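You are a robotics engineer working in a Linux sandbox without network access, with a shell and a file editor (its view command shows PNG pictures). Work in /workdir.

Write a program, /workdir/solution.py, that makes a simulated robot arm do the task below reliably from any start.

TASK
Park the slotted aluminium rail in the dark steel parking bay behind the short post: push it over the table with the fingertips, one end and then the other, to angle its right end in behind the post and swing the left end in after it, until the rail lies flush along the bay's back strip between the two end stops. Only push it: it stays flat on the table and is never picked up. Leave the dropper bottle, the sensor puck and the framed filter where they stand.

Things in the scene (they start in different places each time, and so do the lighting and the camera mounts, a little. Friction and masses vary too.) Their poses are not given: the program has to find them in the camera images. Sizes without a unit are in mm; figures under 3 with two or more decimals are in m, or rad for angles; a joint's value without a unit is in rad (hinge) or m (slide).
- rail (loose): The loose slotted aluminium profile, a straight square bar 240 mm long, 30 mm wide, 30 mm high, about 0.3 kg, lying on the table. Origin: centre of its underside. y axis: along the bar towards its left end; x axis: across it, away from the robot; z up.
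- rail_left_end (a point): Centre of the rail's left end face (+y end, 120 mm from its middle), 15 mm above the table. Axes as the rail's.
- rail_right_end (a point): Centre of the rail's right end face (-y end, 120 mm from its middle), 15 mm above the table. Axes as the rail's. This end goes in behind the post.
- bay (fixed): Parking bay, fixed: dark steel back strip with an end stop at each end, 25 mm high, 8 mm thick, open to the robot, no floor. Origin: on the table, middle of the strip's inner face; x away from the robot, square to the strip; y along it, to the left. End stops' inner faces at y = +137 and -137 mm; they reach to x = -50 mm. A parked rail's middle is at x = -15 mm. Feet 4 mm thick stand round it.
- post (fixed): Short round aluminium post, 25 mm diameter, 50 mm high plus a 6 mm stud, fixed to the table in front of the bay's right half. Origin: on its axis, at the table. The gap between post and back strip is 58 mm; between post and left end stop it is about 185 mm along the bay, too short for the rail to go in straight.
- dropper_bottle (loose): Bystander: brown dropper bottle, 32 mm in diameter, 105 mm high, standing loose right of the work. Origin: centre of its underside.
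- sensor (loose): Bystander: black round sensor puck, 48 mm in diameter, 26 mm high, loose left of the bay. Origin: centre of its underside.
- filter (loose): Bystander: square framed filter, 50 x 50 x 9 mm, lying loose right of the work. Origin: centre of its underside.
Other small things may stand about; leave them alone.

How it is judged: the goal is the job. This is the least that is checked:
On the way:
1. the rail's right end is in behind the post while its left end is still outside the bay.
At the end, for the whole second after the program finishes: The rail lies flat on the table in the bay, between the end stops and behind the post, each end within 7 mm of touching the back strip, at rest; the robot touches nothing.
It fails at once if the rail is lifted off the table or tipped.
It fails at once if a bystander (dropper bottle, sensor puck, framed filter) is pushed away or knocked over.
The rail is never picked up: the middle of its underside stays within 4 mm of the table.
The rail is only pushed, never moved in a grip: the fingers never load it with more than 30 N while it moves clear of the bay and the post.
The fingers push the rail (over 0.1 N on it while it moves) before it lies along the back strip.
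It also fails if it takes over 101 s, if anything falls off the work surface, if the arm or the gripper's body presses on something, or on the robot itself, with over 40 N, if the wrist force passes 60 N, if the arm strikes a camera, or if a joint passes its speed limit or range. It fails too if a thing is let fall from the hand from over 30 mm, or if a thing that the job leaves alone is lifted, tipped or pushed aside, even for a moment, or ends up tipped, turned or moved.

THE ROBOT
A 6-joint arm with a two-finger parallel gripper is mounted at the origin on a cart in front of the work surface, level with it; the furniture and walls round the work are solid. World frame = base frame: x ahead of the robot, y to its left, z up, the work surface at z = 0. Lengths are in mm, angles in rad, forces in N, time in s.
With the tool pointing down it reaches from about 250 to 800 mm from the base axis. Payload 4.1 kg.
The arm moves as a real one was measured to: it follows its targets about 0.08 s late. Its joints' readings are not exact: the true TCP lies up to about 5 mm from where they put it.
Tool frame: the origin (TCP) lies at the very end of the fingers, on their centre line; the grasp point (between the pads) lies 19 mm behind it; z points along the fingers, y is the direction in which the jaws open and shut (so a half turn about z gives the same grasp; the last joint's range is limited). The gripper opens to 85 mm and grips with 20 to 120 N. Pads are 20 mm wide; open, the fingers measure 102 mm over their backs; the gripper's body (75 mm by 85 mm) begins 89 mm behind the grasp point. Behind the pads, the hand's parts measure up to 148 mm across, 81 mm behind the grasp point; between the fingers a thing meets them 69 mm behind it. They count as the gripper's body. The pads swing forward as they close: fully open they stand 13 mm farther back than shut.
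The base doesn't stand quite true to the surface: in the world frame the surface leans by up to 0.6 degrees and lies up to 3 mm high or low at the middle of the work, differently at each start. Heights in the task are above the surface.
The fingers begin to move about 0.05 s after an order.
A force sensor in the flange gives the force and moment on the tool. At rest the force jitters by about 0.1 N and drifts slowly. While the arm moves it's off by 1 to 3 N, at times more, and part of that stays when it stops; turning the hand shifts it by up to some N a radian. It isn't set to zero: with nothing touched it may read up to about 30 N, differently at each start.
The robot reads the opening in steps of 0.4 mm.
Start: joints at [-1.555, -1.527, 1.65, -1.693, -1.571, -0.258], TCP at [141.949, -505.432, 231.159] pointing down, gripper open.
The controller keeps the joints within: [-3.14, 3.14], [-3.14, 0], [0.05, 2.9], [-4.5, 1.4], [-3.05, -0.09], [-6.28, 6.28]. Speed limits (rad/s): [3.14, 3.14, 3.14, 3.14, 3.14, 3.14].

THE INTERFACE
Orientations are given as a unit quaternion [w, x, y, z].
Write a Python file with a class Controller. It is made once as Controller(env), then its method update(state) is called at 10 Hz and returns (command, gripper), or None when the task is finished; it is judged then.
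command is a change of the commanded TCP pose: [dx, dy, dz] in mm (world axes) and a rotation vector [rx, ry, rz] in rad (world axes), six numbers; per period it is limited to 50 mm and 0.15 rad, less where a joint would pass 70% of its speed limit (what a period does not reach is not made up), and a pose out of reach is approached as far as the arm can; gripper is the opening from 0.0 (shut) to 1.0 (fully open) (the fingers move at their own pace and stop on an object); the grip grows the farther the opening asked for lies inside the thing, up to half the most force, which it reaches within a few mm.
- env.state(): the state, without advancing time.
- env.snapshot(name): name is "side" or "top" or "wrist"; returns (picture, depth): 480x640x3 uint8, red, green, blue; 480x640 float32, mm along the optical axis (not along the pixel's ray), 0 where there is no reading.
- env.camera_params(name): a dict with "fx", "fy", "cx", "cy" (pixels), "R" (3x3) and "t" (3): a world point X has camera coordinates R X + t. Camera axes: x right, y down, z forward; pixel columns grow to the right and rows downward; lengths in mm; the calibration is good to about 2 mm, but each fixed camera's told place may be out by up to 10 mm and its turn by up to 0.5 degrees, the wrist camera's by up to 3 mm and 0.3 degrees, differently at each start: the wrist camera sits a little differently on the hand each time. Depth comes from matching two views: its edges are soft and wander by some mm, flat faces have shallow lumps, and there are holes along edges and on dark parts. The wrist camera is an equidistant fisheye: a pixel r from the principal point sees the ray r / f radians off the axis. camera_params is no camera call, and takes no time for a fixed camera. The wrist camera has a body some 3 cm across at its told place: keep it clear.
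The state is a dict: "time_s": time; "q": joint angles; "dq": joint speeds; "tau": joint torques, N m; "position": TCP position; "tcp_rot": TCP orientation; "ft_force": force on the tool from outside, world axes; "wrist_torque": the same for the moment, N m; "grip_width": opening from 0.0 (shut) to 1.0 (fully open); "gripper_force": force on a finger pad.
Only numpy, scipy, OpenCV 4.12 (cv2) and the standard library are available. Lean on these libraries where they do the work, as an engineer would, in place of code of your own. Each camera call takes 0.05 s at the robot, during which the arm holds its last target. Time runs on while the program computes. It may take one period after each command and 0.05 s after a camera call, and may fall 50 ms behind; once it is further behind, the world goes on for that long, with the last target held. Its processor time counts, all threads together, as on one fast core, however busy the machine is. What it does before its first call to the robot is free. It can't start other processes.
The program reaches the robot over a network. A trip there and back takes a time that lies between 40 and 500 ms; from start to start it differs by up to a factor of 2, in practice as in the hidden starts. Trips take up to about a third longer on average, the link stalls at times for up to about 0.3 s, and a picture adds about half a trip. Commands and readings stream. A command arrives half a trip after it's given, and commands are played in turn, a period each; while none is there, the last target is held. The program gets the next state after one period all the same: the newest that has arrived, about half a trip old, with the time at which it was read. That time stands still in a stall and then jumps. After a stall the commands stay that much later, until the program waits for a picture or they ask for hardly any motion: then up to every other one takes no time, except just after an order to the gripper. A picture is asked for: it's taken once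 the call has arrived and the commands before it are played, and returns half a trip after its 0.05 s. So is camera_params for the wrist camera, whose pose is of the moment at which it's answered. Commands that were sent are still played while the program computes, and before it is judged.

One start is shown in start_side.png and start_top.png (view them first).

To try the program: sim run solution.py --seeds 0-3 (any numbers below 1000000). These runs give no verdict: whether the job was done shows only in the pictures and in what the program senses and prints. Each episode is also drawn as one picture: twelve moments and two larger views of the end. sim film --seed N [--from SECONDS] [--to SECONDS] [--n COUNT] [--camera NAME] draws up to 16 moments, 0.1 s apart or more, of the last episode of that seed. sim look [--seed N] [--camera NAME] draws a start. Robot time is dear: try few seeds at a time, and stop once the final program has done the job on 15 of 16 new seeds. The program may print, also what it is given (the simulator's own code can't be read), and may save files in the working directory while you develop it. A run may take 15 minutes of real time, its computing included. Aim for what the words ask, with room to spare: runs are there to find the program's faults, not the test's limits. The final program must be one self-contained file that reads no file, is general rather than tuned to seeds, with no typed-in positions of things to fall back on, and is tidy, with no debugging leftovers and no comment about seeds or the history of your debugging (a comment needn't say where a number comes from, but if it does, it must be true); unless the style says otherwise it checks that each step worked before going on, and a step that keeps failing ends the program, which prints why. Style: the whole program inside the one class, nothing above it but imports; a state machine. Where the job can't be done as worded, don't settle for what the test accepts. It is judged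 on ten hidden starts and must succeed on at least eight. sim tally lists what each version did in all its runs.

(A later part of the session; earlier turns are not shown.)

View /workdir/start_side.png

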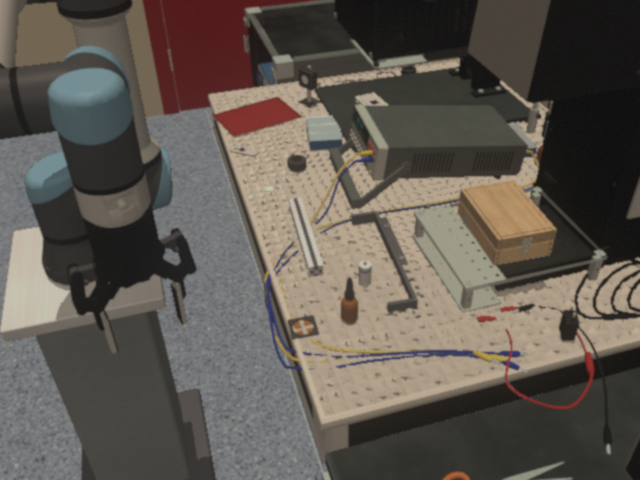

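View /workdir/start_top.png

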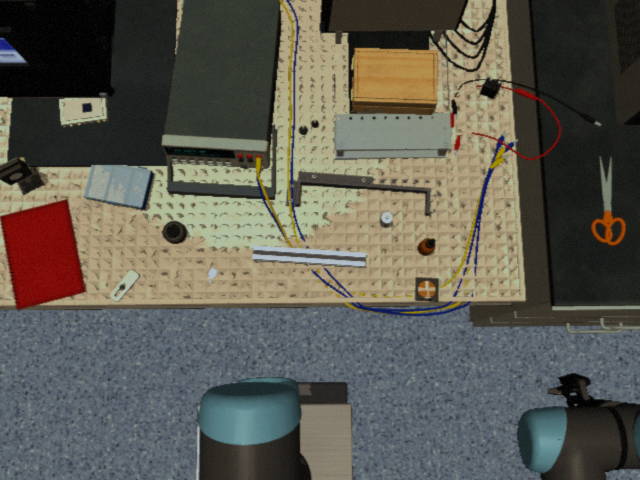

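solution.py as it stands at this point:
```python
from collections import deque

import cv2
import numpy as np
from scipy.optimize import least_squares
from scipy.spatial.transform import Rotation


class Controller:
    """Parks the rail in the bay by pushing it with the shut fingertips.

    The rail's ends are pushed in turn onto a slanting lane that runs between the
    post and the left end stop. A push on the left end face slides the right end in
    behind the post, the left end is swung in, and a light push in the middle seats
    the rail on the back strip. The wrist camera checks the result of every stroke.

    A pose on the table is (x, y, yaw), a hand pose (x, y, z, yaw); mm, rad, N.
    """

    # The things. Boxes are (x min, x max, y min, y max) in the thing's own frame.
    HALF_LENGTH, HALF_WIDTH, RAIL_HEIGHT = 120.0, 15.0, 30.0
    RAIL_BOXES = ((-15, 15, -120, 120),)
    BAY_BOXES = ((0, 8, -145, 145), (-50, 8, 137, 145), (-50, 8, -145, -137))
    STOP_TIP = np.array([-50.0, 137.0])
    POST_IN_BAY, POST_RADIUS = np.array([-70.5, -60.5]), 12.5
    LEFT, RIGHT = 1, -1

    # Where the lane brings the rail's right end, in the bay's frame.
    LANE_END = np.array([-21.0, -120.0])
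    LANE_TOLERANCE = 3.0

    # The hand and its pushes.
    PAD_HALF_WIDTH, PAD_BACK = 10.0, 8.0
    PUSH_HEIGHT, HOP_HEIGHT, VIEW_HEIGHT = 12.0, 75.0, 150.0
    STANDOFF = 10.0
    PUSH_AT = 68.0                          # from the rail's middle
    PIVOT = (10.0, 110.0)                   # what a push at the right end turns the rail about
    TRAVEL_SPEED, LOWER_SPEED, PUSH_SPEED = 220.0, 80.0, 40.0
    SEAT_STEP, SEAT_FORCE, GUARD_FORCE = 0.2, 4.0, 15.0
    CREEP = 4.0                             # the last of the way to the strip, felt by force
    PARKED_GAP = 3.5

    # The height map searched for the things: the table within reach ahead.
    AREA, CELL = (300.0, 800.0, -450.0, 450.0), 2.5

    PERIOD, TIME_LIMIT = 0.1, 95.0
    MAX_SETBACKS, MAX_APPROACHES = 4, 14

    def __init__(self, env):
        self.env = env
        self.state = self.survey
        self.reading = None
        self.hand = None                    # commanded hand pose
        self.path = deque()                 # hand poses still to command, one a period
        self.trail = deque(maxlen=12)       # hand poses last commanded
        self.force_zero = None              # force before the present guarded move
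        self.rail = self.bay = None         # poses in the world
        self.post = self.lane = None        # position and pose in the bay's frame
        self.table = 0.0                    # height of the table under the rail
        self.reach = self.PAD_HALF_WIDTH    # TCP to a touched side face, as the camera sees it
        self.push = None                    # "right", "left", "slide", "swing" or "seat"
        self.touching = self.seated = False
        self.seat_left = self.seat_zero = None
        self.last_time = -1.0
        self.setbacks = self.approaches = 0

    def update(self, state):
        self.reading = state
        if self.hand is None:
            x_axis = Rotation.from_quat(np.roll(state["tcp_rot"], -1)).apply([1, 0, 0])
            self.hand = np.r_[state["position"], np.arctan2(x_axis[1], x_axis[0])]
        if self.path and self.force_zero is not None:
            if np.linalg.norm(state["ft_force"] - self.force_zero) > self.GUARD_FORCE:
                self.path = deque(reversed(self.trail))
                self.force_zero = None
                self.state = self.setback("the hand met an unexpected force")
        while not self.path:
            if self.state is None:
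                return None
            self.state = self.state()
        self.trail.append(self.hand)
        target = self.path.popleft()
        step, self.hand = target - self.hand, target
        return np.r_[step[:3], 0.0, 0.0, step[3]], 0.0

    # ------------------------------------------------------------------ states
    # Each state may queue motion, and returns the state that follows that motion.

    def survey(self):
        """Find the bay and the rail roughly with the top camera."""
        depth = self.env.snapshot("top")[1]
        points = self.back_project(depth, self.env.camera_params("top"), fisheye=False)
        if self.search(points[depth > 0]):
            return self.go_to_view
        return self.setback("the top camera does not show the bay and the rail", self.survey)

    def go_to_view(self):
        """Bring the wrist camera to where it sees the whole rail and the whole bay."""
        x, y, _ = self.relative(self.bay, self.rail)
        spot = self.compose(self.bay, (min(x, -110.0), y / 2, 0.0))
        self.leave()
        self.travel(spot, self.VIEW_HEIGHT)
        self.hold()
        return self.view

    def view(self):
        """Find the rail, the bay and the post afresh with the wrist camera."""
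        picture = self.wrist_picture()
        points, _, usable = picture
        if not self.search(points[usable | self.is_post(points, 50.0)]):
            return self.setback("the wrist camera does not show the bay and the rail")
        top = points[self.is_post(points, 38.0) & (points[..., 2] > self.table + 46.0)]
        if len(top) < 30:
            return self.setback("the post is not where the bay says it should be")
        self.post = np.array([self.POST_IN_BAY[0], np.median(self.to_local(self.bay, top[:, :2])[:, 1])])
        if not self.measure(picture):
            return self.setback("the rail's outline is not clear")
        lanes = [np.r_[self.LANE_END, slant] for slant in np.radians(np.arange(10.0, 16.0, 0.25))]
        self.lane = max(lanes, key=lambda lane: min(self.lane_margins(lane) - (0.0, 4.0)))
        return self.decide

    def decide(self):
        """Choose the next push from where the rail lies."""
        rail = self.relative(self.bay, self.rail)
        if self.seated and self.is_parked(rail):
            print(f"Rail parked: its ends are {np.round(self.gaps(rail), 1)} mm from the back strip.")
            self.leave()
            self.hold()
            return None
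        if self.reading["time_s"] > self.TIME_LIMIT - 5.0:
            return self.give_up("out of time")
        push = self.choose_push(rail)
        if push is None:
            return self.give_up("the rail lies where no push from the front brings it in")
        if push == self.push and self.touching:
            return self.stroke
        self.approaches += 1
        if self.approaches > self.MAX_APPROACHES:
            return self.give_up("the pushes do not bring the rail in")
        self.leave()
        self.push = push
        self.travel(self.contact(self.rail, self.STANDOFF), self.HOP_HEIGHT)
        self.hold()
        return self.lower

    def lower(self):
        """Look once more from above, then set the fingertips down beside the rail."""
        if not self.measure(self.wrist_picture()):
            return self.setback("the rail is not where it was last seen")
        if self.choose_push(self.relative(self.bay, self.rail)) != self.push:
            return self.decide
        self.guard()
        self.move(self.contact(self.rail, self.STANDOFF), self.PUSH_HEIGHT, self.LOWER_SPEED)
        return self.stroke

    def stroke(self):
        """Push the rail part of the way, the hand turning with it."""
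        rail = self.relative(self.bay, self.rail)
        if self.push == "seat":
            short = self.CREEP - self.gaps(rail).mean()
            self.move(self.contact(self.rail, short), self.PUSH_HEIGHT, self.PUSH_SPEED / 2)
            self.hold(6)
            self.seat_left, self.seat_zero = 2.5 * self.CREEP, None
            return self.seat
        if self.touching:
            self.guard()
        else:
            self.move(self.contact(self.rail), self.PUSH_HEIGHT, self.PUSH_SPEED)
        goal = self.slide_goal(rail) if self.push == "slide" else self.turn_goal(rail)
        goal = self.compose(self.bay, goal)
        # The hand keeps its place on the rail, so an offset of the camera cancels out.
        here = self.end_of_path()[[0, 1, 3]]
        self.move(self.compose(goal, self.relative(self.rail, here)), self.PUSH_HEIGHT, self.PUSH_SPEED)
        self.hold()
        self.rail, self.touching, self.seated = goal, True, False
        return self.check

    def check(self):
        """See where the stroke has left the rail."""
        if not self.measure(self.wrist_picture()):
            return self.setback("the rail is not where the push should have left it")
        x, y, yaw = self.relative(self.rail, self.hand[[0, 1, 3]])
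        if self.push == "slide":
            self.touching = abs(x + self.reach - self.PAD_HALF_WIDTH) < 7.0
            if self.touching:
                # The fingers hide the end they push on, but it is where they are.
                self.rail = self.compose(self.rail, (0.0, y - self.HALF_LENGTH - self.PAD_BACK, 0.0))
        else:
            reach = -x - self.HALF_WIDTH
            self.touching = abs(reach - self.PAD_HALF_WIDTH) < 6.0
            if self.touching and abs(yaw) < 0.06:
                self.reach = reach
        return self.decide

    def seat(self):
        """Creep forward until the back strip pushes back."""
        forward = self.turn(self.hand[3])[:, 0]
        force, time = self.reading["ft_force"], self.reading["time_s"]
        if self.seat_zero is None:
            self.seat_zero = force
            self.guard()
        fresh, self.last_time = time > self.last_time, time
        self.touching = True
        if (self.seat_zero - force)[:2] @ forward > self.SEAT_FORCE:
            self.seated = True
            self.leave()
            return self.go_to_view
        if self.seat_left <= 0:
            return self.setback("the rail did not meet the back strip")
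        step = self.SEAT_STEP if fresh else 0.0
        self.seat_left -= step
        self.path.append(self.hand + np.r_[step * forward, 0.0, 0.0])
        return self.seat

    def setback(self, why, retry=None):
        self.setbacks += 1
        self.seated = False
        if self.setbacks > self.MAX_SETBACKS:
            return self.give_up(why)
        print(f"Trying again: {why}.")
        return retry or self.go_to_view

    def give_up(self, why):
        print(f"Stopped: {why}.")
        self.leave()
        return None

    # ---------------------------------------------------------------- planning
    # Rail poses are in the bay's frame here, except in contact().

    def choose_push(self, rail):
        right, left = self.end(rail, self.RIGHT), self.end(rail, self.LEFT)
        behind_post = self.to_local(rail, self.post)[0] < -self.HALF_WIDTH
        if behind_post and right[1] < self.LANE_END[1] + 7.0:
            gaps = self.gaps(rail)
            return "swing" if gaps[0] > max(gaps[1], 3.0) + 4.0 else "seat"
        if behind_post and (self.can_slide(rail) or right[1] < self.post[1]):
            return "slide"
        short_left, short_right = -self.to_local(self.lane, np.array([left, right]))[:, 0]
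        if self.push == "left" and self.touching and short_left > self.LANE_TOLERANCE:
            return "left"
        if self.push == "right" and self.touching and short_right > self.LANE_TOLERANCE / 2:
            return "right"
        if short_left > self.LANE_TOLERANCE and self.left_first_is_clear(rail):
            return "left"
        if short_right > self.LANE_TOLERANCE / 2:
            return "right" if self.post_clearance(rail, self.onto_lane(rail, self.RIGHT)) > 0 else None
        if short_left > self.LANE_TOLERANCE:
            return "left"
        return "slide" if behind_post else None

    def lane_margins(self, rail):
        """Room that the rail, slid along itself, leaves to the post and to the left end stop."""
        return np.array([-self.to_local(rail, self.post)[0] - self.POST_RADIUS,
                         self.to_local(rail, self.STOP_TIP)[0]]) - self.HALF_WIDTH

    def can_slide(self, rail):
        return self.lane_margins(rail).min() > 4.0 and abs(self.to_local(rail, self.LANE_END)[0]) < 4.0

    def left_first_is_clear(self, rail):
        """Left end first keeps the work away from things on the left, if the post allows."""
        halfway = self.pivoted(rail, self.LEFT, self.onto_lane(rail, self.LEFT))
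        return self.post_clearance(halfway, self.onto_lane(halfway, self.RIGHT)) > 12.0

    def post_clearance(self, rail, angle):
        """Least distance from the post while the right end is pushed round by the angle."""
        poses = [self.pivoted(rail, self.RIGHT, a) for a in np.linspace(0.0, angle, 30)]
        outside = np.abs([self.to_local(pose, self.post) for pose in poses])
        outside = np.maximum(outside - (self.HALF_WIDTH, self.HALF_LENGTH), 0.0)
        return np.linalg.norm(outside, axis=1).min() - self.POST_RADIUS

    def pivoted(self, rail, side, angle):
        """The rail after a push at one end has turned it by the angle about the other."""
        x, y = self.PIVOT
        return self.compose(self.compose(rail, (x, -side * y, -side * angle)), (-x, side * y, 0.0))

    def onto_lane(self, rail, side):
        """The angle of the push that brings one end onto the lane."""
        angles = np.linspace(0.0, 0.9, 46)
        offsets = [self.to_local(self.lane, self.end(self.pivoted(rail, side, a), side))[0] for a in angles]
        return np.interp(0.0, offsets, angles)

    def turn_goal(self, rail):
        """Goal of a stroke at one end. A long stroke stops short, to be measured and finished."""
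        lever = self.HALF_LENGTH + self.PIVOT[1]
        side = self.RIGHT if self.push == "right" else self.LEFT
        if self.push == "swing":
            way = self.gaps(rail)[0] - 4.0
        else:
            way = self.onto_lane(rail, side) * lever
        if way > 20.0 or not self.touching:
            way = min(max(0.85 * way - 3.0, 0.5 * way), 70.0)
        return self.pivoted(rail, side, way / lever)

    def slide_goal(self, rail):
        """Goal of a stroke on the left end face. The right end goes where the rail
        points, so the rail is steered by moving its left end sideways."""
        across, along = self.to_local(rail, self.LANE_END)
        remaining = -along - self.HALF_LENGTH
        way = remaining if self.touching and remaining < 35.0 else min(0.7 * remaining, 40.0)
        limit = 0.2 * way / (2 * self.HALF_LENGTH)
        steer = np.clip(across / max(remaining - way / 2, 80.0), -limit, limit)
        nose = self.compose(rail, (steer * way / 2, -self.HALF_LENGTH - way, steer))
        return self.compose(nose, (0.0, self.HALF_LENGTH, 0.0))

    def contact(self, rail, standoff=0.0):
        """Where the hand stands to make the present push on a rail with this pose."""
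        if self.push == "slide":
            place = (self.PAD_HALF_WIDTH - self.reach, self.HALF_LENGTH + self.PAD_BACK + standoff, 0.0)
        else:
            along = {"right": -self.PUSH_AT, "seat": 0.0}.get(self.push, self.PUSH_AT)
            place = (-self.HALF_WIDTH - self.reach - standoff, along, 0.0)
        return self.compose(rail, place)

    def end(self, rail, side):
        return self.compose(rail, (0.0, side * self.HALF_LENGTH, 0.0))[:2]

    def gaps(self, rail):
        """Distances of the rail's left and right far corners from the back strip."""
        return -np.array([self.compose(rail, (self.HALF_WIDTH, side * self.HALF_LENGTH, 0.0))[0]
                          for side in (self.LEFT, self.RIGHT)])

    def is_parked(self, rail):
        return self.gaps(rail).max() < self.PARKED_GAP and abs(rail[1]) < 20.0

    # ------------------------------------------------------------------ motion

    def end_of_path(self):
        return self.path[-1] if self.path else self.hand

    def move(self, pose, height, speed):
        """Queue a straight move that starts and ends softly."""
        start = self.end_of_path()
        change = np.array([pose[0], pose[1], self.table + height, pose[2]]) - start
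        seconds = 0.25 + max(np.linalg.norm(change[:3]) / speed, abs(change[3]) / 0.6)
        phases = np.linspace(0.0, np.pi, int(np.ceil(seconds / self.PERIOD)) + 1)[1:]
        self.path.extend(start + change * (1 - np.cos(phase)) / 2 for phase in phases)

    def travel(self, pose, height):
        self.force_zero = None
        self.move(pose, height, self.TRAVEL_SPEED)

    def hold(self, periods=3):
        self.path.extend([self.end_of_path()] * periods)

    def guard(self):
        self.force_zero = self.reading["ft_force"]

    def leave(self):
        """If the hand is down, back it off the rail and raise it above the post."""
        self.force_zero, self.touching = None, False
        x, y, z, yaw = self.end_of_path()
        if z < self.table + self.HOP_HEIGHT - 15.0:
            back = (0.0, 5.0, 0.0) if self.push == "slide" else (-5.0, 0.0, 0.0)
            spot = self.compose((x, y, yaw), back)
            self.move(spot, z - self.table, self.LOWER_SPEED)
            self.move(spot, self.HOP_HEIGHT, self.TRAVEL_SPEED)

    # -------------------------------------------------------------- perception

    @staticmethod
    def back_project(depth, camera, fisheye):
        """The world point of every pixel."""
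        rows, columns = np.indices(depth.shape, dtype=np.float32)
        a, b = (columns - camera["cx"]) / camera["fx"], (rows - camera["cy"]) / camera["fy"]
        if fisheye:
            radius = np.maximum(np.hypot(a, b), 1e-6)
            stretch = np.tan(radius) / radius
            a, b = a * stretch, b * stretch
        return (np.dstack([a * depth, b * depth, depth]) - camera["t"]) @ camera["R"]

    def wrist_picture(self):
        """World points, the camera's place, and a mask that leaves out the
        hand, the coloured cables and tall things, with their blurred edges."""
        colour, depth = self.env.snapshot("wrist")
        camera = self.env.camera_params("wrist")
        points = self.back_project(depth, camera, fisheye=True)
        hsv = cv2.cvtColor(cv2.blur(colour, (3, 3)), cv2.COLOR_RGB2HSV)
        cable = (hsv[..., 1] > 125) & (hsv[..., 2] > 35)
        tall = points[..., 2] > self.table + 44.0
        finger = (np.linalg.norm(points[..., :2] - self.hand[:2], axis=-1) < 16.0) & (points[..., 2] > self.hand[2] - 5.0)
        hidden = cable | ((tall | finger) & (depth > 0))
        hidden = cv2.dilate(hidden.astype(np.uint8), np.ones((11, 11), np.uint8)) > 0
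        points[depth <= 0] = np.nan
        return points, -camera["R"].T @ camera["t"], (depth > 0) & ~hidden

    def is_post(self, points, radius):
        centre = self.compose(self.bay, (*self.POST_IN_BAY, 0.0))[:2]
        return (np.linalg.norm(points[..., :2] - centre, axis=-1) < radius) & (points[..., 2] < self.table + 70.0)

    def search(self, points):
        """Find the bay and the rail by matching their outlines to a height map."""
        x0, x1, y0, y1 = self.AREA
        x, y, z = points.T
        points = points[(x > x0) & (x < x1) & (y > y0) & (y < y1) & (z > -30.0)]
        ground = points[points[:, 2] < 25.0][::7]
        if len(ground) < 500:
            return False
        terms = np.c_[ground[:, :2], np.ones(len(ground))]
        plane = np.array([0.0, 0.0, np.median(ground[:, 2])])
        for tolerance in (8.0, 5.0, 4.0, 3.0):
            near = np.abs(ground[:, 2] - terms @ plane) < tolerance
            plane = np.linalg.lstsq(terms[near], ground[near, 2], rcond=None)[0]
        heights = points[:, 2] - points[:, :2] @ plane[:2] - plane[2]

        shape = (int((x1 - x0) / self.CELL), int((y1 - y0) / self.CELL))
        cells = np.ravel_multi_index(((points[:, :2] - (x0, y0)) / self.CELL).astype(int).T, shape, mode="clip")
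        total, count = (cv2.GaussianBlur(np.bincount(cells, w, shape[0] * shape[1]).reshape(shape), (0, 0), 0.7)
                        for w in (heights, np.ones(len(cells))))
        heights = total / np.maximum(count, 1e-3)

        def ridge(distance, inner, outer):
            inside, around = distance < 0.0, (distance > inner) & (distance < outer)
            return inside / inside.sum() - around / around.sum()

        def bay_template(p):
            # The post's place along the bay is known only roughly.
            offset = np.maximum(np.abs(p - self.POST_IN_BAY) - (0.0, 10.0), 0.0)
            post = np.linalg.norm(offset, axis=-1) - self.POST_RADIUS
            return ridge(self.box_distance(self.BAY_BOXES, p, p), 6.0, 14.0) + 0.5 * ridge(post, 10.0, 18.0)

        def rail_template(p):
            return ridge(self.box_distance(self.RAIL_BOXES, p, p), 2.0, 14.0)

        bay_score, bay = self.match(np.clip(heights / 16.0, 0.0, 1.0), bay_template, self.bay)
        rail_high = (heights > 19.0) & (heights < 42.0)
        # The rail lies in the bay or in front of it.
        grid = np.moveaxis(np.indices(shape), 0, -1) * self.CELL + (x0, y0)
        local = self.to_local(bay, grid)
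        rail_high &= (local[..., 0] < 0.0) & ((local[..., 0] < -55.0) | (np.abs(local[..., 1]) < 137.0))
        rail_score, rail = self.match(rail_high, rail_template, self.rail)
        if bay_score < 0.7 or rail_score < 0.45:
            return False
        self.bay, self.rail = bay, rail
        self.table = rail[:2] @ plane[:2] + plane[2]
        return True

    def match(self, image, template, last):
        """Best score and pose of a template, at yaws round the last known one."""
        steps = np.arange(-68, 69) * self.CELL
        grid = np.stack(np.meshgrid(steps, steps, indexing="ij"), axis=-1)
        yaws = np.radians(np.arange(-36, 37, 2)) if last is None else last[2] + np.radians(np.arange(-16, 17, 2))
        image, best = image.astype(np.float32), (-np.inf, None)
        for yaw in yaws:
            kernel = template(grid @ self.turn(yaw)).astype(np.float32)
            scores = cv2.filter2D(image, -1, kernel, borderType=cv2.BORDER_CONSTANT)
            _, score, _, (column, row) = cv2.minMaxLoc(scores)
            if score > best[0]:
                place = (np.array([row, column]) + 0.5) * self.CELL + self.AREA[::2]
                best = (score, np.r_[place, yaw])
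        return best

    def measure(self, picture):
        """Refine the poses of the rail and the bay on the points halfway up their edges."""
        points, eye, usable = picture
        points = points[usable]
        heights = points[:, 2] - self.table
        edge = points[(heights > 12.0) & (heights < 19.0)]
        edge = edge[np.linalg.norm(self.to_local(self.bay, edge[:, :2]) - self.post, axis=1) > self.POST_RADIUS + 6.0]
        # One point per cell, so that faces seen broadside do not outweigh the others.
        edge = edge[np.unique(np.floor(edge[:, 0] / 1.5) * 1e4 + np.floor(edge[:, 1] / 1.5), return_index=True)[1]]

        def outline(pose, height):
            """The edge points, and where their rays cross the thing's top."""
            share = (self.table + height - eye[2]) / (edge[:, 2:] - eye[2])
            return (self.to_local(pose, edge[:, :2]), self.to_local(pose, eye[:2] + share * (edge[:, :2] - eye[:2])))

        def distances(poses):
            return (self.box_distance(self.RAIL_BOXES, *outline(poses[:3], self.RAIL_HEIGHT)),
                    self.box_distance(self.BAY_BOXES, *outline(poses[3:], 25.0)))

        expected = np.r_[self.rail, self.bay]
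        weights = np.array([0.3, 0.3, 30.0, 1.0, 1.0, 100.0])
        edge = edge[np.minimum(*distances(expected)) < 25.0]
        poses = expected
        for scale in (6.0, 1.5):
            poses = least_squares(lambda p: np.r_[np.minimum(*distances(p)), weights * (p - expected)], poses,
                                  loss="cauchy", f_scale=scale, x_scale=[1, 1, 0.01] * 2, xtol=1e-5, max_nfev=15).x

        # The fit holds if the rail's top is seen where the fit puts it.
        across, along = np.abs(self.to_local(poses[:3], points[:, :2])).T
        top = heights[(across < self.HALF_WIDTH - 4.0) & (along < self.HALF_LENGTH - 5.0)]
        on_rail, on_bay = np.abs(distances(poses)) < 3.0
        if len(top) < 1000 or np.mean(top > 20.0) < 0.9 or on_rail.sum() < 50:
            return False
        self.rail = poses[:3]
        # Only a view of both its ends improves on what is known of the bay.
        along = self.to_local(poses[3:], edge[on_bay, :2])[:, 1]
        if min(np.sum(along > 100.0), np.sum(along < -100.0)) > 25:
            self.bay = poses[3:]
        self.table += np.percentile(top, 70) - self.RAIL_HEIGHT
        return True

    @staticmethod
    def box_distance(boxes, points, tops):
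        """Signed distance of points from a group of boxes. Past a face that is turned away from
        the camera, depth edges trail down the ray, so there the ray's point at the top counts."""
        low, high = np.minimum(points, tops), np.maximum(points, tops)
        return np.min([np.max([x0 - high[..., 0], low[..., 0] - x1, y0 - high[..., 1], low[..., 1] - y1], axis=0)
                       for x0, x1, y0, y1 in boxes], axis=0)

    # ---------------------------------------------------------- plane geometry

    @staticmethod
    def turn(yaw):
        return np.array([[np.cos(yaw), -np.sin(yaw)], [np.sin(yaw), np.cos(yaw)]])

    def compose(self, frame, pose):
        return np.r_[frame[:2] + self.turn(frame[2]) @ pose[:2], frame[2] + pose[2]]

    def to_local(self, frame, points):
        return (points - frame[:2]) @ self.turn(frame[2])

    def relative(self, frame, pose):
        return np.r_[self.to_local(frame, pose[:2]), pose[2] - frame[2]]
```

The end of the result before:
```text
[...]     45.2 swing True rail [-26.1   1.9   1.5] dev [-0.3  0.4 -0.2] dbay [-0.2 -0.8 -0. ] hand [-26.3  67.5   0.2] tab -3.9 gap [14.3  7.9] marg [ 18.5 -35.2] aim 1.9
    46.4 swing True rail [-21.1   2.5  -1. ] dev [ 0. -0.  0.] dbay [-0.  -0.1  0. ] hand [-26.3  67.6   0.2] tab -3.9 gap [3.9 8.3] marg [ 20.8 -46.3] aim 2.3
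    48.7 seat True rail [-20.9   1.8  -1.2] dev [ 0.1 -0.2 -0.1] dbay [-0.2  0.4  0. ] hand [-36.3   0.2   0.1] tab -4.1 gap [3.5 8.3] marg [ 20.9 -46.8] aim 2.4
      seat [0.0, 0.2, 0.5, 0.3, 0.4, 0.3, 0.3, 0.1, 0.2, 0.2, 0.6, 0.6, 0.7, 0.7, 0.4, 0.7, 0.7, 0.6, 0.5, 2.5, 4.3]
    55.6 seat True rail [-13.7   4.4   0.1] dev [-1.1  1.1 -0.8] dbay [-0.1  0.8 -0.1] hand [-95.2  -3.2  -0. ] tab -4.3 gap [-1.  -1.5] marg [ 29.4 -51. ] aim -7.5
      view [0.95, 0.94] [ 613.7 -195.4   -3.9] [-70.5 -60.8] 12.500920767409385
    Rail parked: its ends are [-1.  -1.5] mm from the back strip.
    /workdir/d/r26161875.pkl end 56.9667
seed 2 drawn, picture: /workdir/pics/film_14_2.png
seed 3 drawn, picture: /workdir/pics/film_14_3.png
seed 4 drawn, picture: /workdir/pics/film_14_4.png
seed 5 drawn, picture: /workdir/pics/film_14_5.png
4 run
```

```bash
cd /workdir; cat > t6.py <<'E'
import numpy as np,pickle,glob
from solution import Controller
C=Controller(None);C.lane=np.r_[C.LANE_END,.215]
for py in(-48,-60):
  C.post=np.array([-70.5,py])
  for y in (70,80,95):
    print(py,y,[[int(C.post_clearance(r,C.onto_lane(r,-1))) for r in [np.array([x,y,np.radians(a)]) for a in(-12,-6,0,6)]] for x in(-145,-160,-180)])
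class Env:
    def snapshot(s,n): return s.snap
    def camera_params(s,n): return s.c
class D(Controller):
    def match(s,im,t,l):
        r=super().match(im,t,l)
        g=np.moveaxis(np.indices(im.shape),0,-1)*s.CELL+s.AREA[::2];p=s.to_local(r[1],g)
        r2=super().match(im*~((abs(p[...,0])<25)&(abs(p[...,1])<150)),t,l);print(t.__name__,round(r[0],2),round(r2[0],2),r2[1].round(),end='  ');return r
e=Env()
for f in glob.glob('d/r*.pkl'):
    e.snap,e.c,_=pickle.load(open(f,'rb'))[0];D(e).survey();print()
E
python3 t6.py
python3 - <<'E'
# rough start poses from the free RGB looks
import cv2,numpy as np
I=[cv2.imread('/workdir/pics/look_%d.png'%i) for i in (4,5,8,11,13,16)]
I=[cv2.resize(i[150:310,230:490],None,fx=2.2,fy=2.2) for i in I]
cv2.imwrite('/workdir/a.png',np.vstack([np.hstack(I[k:k+3]) for k in range(0,6,3)]))
E
```

View /workdir/a.png

```text
-48 70 [[-12, -11, -6, -3], [-12, -7, -2, 2], [-7, 0, 4, 10]]
-48 80 [[-6, -1, 2, 6], [-3, 2, 7, 11], [2, 8, 14, 19]]
-48 95 [[8, 13, 17, 20], [11, 16, 21, 25], [16, 22, 28, 32]]
-60 70 [[-4, 0, 4, 8], [-1, 4, 9, 13], [3, 10, 16, 21]]
-60 80 [[5, 10, 14, 17], [8, 13, 18, 22], [13, 19, 25, 30]]
-60 95 [[20, 24, 28, 32], [22, 28, 32, 36], [27, 33, 39, 43]]
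bay_template 1.14 0.57 [571. 286.  -0.]  rail_template 0.81 0.12 [ 504. -331.   -0.]  
bay_template 1.12 0.54 [681. 144.   0.]  rail_template 0.84 0.4 [619. 294.  -0.]  
bay_template 1.08 0.55 [674. 136.   0.]  rail_template 0.79 0.22 [469. 199.   0.]  
bay_template 1.07 0.57 [596.  21.  -0.]  rail_template 0.84 0.6 [611. 116.  -0.]  
bay_template 1.11 0.6 [574. 304.  -0.]  rail_template 0.84 0.47 [611. 291.  -0.]  
bay_template 1.11 0.57 [506. 131.   0.]  rail_template 0.82 0.48 [594. 316.  -0.]
```

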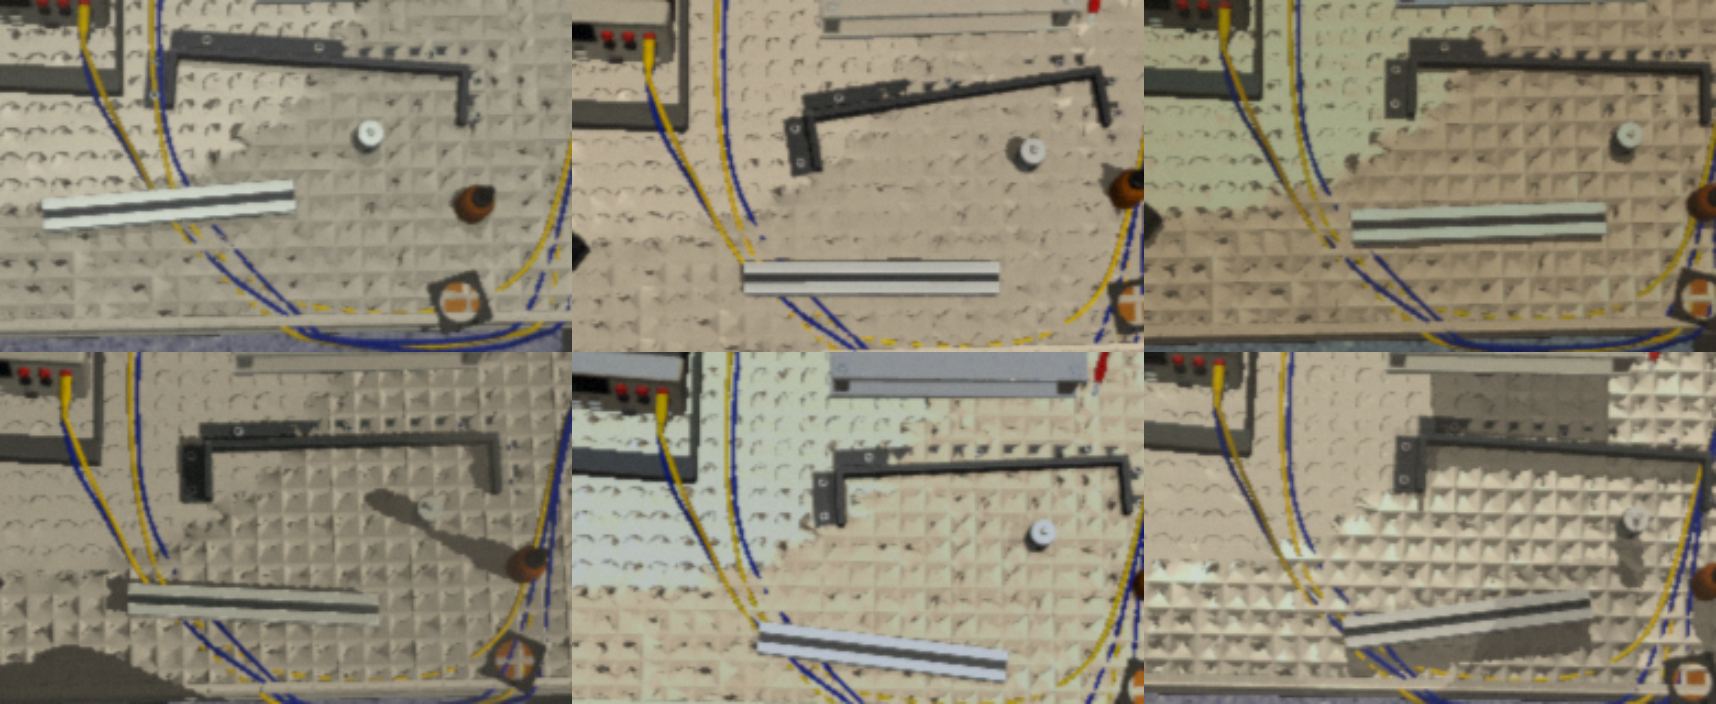

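```bash
cd /workdir; python3 - <<'E'
s=open('solution.py').read()
def rep(a,b):
    global s
    assert s.count(a)==1,a
    s=s.replace(a,b)
def between(a,b,new):
    global s
    i=s.index(a);j=s.index(b,i);s=s[:i]+new+s[j:]
rep("    LANE_TOLERANCE = 3.0\n","""    LANE_TOLERANCE = 2.5
    POST_MARGIN = 4.0                       # least room for the right end to pass the post
""")
rep('''    # The hand and its pushes.
''','''    # The pushes, by the end they act at: on the near side face, or on an end face.
    SIDE_PUSHES = {"right": RIGHT, "left": LEFT, "swing": LEFT}
    END_PUSHES = {"slide": LEFT, "shift": RIGHT}

    # The hand and its motion.
''')
rep("    PUSH_AT = 68.0                          # from","    PUSH_AT, SEAT_AT = 68.0, 8.0            # from")
rep('''# "right", "left", "slide", "swing" or "seat"''','''# a side push, an end push or "seat"''')
rep("0.1, 95.0","0.1, 97.0")
rep('''        if self.path and self.force_zero is not None:
''','''        if state["time_s"] > self.TIME_LIMIT and self.state is not None:
            self.path.clear()
            self.state = self.give_up("out of time")
        if self.path and self.force_zero is not None:
''')
rep('''            self.leave()
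            self.hold()
            return None
        if self.reading["time_s"] > self.TIME_LIMIT - 5.0:
            return self.give_up("out of time")
''','''            return None
''')
rep('''        if not self.measure(self.wrist_picture()):
            return self.setback("the rail is not where it was last seen")
        if self.choose_push(self.relative(self.bay, self.rail)) != self.push:
            return self.decide
''','''        expected = self.rail
        if not self.measure(self.wrist_picture()):
            return self.setback("the rail is not where it was last seen")
        if np.linalg.norm(self.relative(expected, self.rail) * (1.0, 1.0, self.HALF_LENGTH)) > 7.0:
            return self.decide
''')
rep('''        goal = self.slide_goal(rail) if self.push == "slide" else self.turn_goal(rail)
        goal = self.compose(self.bay, goal)
''','''        plan = {"slide": self.slide_goal, "shift": self.shift_goal}.get(self.push, self.turn_goal)
        goal = self.compose(self.bay, plan(rail))
''')
rep('''        if self.push == "slide":
            self.touching = abs''','''        if self.push in self.END_PUSHES:
            self.touching = abs''')
rep('''                self.rail = self.compose(self.rail, (0.0, y - self.HALF_LENGTH - self.PAD_BACK, 0.0))
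''','''                y -= self.END_PUSHES[self.push] * (self.HALF_LENGTH + self.PAD_BACK)
                self.rail = self.compose(self.rail, (0.0, y, 0.0))
''')
rep('''            self.seat_zero = force
            self.guard()
''','''            self.seat_zero = force
''')
rep('''        self.touching = True
        if (self.seat_zero''','''        if (self.seat_zero''')
rep('''            self.seated = True
            self.leave()
''','''            self.seated = True
''')
between("    def choose_push","    def post_clearance",'''    def choose_push(self, rail):
        """The push that is due. One that is under way is not given up for a small error."""
        right_end = self.end(rail, self.RIGHT)
        behind_post = self.to_local(rail, self.post)[0] < -self.HALF_WIDTH
        slack = 12.0 if self.push in ("swing", "seat") else 4.0
        if behind_post and right_end[1] < self.LANE_END[1] + slack:
            gaps = self.gaps(rail)
            return "swing" if gaps[0] > max(gaps[1], 3.0) + 4.0 else "seat"
        needed = -2.0 if self.push == "slide" else 4.0
        if behind_post and (self.lane_margins(rail).min() > needed or right_end[1] < self.post[1]):
            return "slide"
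        left_due, right_due = (self.onto_lane(rail, side) * 2 * self.HALF_LENGTH > self.LANE_TOLERANCE
                               for side in (self.LEFT, self.RIGHT))
        if left_due and self.push != "right":
            # Left end first keeps the work away from things on the left, if the post allows.
            halfway = self.pivoted(rail, self.LEFT, self.onto_lane(rail, self.LEFT))
            if self.push == "left" or self.post_clearance(halfway) > self.POST_MARGIN + 8.0:
                return "left"
        if right_due:
            return "right" if behind_post or self.post_clearance(rail) > self.POST_MARGIN else "shift"
        if left_due:
            return "left"
        return "slide" if behind_post else None

    def lane_margins(self, rail):
        """Room that the rail, slid in along itself, leaves to the post, the left end stop and the strip."""
        post = -self.to_local(rail, self.post)[0] - self.POST_RADIUS
        stop = self.to_local(rail, self.STOP_TIP)[0]
        strip = self.to_local(rail, np.array([0.0, self.LANE_END[1]]))[0]
        return np.array([post, stop, strip]) - self.HALF_WIDTH

''')
rep("min(self.lane_margins(lane) - (0.0, 4.0))","min(self.lane_margins(lane)[:2] - (0.0, 4.0))")
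rep('''    def post_clearance(self, rail, angle):
        """Least distance from the post while the right end is pushed round by the angle."""
        poses = [self.pivoted(rail, self.RIGHT, a) for a in np.linspace(0.0, angle, 30)]
''','''    def post_clearance(self, rail):
        """Least distance from the post while the right end is pushed onto the lane."""
        angles = np.linspace(0.0, self.onto_lane(rail, self.RIGHT), 30)
        poses = [self.pivoted(rail, self.RIGHT, a) for a in angles]
''')
rep('''        """The angle of the push that brings one end onto the lane."""
''','''        """The angle of the push that brings one end onto the lane, allowing
        for the little that a later push at the other end takes it back."""
        other_short = max(-self.to_local(self.lane, self.end(rail, -side))[0], 0.0)
''')
rep("np.interp(0.0, offsets, angles)","np.interp(0.03 * other_short, offsets, angles)")
rep('''        side = self.RIGHT if self.push == "right" else self.LEFT
''','''        side = self.SIDE_PUSHES[self.push]
''')
between("    def slide_goal","    def end(self",'''    def slide_goal(self, rail):
        """Goal of a stroke on the left end face. The right end goes where the rail
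        points, so the rail is steered by moving its left end sideways."""
        remaining = -self.to_local(rail, self.LANE_END)[1] - self.HALF_LENGTH
        way = remaining if self.touching and remaining < 35.0 else min(0.7 * remaining, 40.0)

        def steered(angle):
            nose = self.compose(rail, (angle * way / 2, -self.HALF_LENGTH - way, angle))
            return self.compose(nose, (0.0, self.HALF_LENGTH, 0.0))

        def merit(angle):
            room = np.minimum(self.lane_margins(steered(angle)) - (6.0, 9.0, 5.0), 0.0)
            return -room @ room - (60.0 * angle) ** 2

        limit = 0.2 * way / (2 * self.HALF_LENGTH)
        return steered(max(np.linspace(-limit, limit, 21), key=merit))

    def shift_goal(self, rail):
        """Goal of a stroke on the right end face, which moves that end clear of the post."""
        return self.compose(rail, (0.0, self.POST_MARGIN + 8.0 - self.post_clearance(rail), 0.0))

    def contact(self, rail, standoff=0.0):
        """Where the hand stands to make the present push on a rail with this pose."""
        if self.push in self.END_PUSHES:
            along = self.END_PUSHES[self.push] * (self.HALF_LENGTH + self.PAD_BACK + standoff)
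            return self.compose(rail, (self.PAD_HALF_WIDTH - self.reach, along, 0.0))
        along = self.SEAT_AT if self.push == "seat" else self.SIDE_PUSHES[self.push] * self.PUSH_AT
        return self.compose(rail, (-self.HALF_WIDTH - self.reach - standoff, along, 0.0))

''')
rep('''(0.0, 5.0, 0.0) if self.push == "slide" else''','''(0.0, 5.0 * self.END_PUSHES[self.push], 0.0) if self.push in self.END_PUSHES else''')
rep('''        rail_high &= (local[..., 0] < 0.0) & ((local[..., 0] < -55.0) | (np.abs(local[..., 1]) < 137.0))
''','''        rail_high &= (local[..., 0] < 0.0) & (np.abs(local[..., 1]) < np.where(local[..., 0] < -55.0, 320.0, 137.0))
''')
rep("np.arange(-16, 17, 2)","np.arange(-20, 21, 2)")
rep("bay_score < 0.7 or","bay_score < 0.7 or")
open('solution.py','w').write(s)
E
cat > t7.py <<'E'
# planner-only check on an ideal pushing model with noise
import numpy as np,collections
from solution import Controller
rg=np.random.default_rng(0);S=collections.Counter();W=[]
for n in range(250):
    C=Controller(None);C.post=np.array([-70.5,rg.uniform(-68,-45)])
    C.lane=max([np.r_[C.LANE_END,a] for a in np.radians(np.arange(10,16,.25))],key=lambda l:min(C.lane_margins(l)[:2]-(0,4)))
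    r=np.array([rg.uniform(-185,-140),rg.uniform(70,145),rg.uniform(-.25,.25)]);seq=[];w=[99,99,99,0]
    for k in range(30):
        m=r+rg.normal(0,[.7,.7,.004]);p=C.choose_push(m)
        if p in('seat',None): break
        if p!=C.push: C.touching=False;seq.append(p)
        C.push=p;g={'slide':C.slide_goal,'shift':C.shift_goal}.get(p,C.turn_goal)(m)
        d=g-m;r2=r+d+rg.normal(0,[.01,.01,.00012])*np.linalg.norm(d*[1,1,120]);C.touching=True
        for q in np.linspace(r,r2,15):
            D=lambda P:np.linalg.norm(np.maximum(abs(C.to_local(q,P))-(15,120),0))
            w=[min(w[0],D(C.post)-12.5),min(w[1],D(C.STOP_TIP)),min(w[2],C.gaps(q).min()),max(w[3],C.end(q,1)[1])]
        r=r2
    S[' '.join(seq+[str(p)])]+=1;W.append(w+[r[1],k])
for k,v in S.most_common():print(v,k)
print(np.percentile(W,[0,5,50,95,100],axis=0).round(1))
E
python3 t7.py
```

```text
92 left right slide swing seat
70 right left slide swing seat
55 left right left slide swing seat
24 right left right slide swing seat
8 shift right left slide swing seat
1 shift right left right slide swing seat
[[  0.3   6.9   0.8 201.3  -1.3   9. ]
 [  3.2   7.8   2.7 215.    0.5   9. ]
 [  6.5  10.1   4.2 240.5   2.   11. ]
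 [  9.9  13.9  10.1 262.2   3.6  13. ]
 [ 11.3  16.9  14.7 273.4   4.3  14. ]]
```

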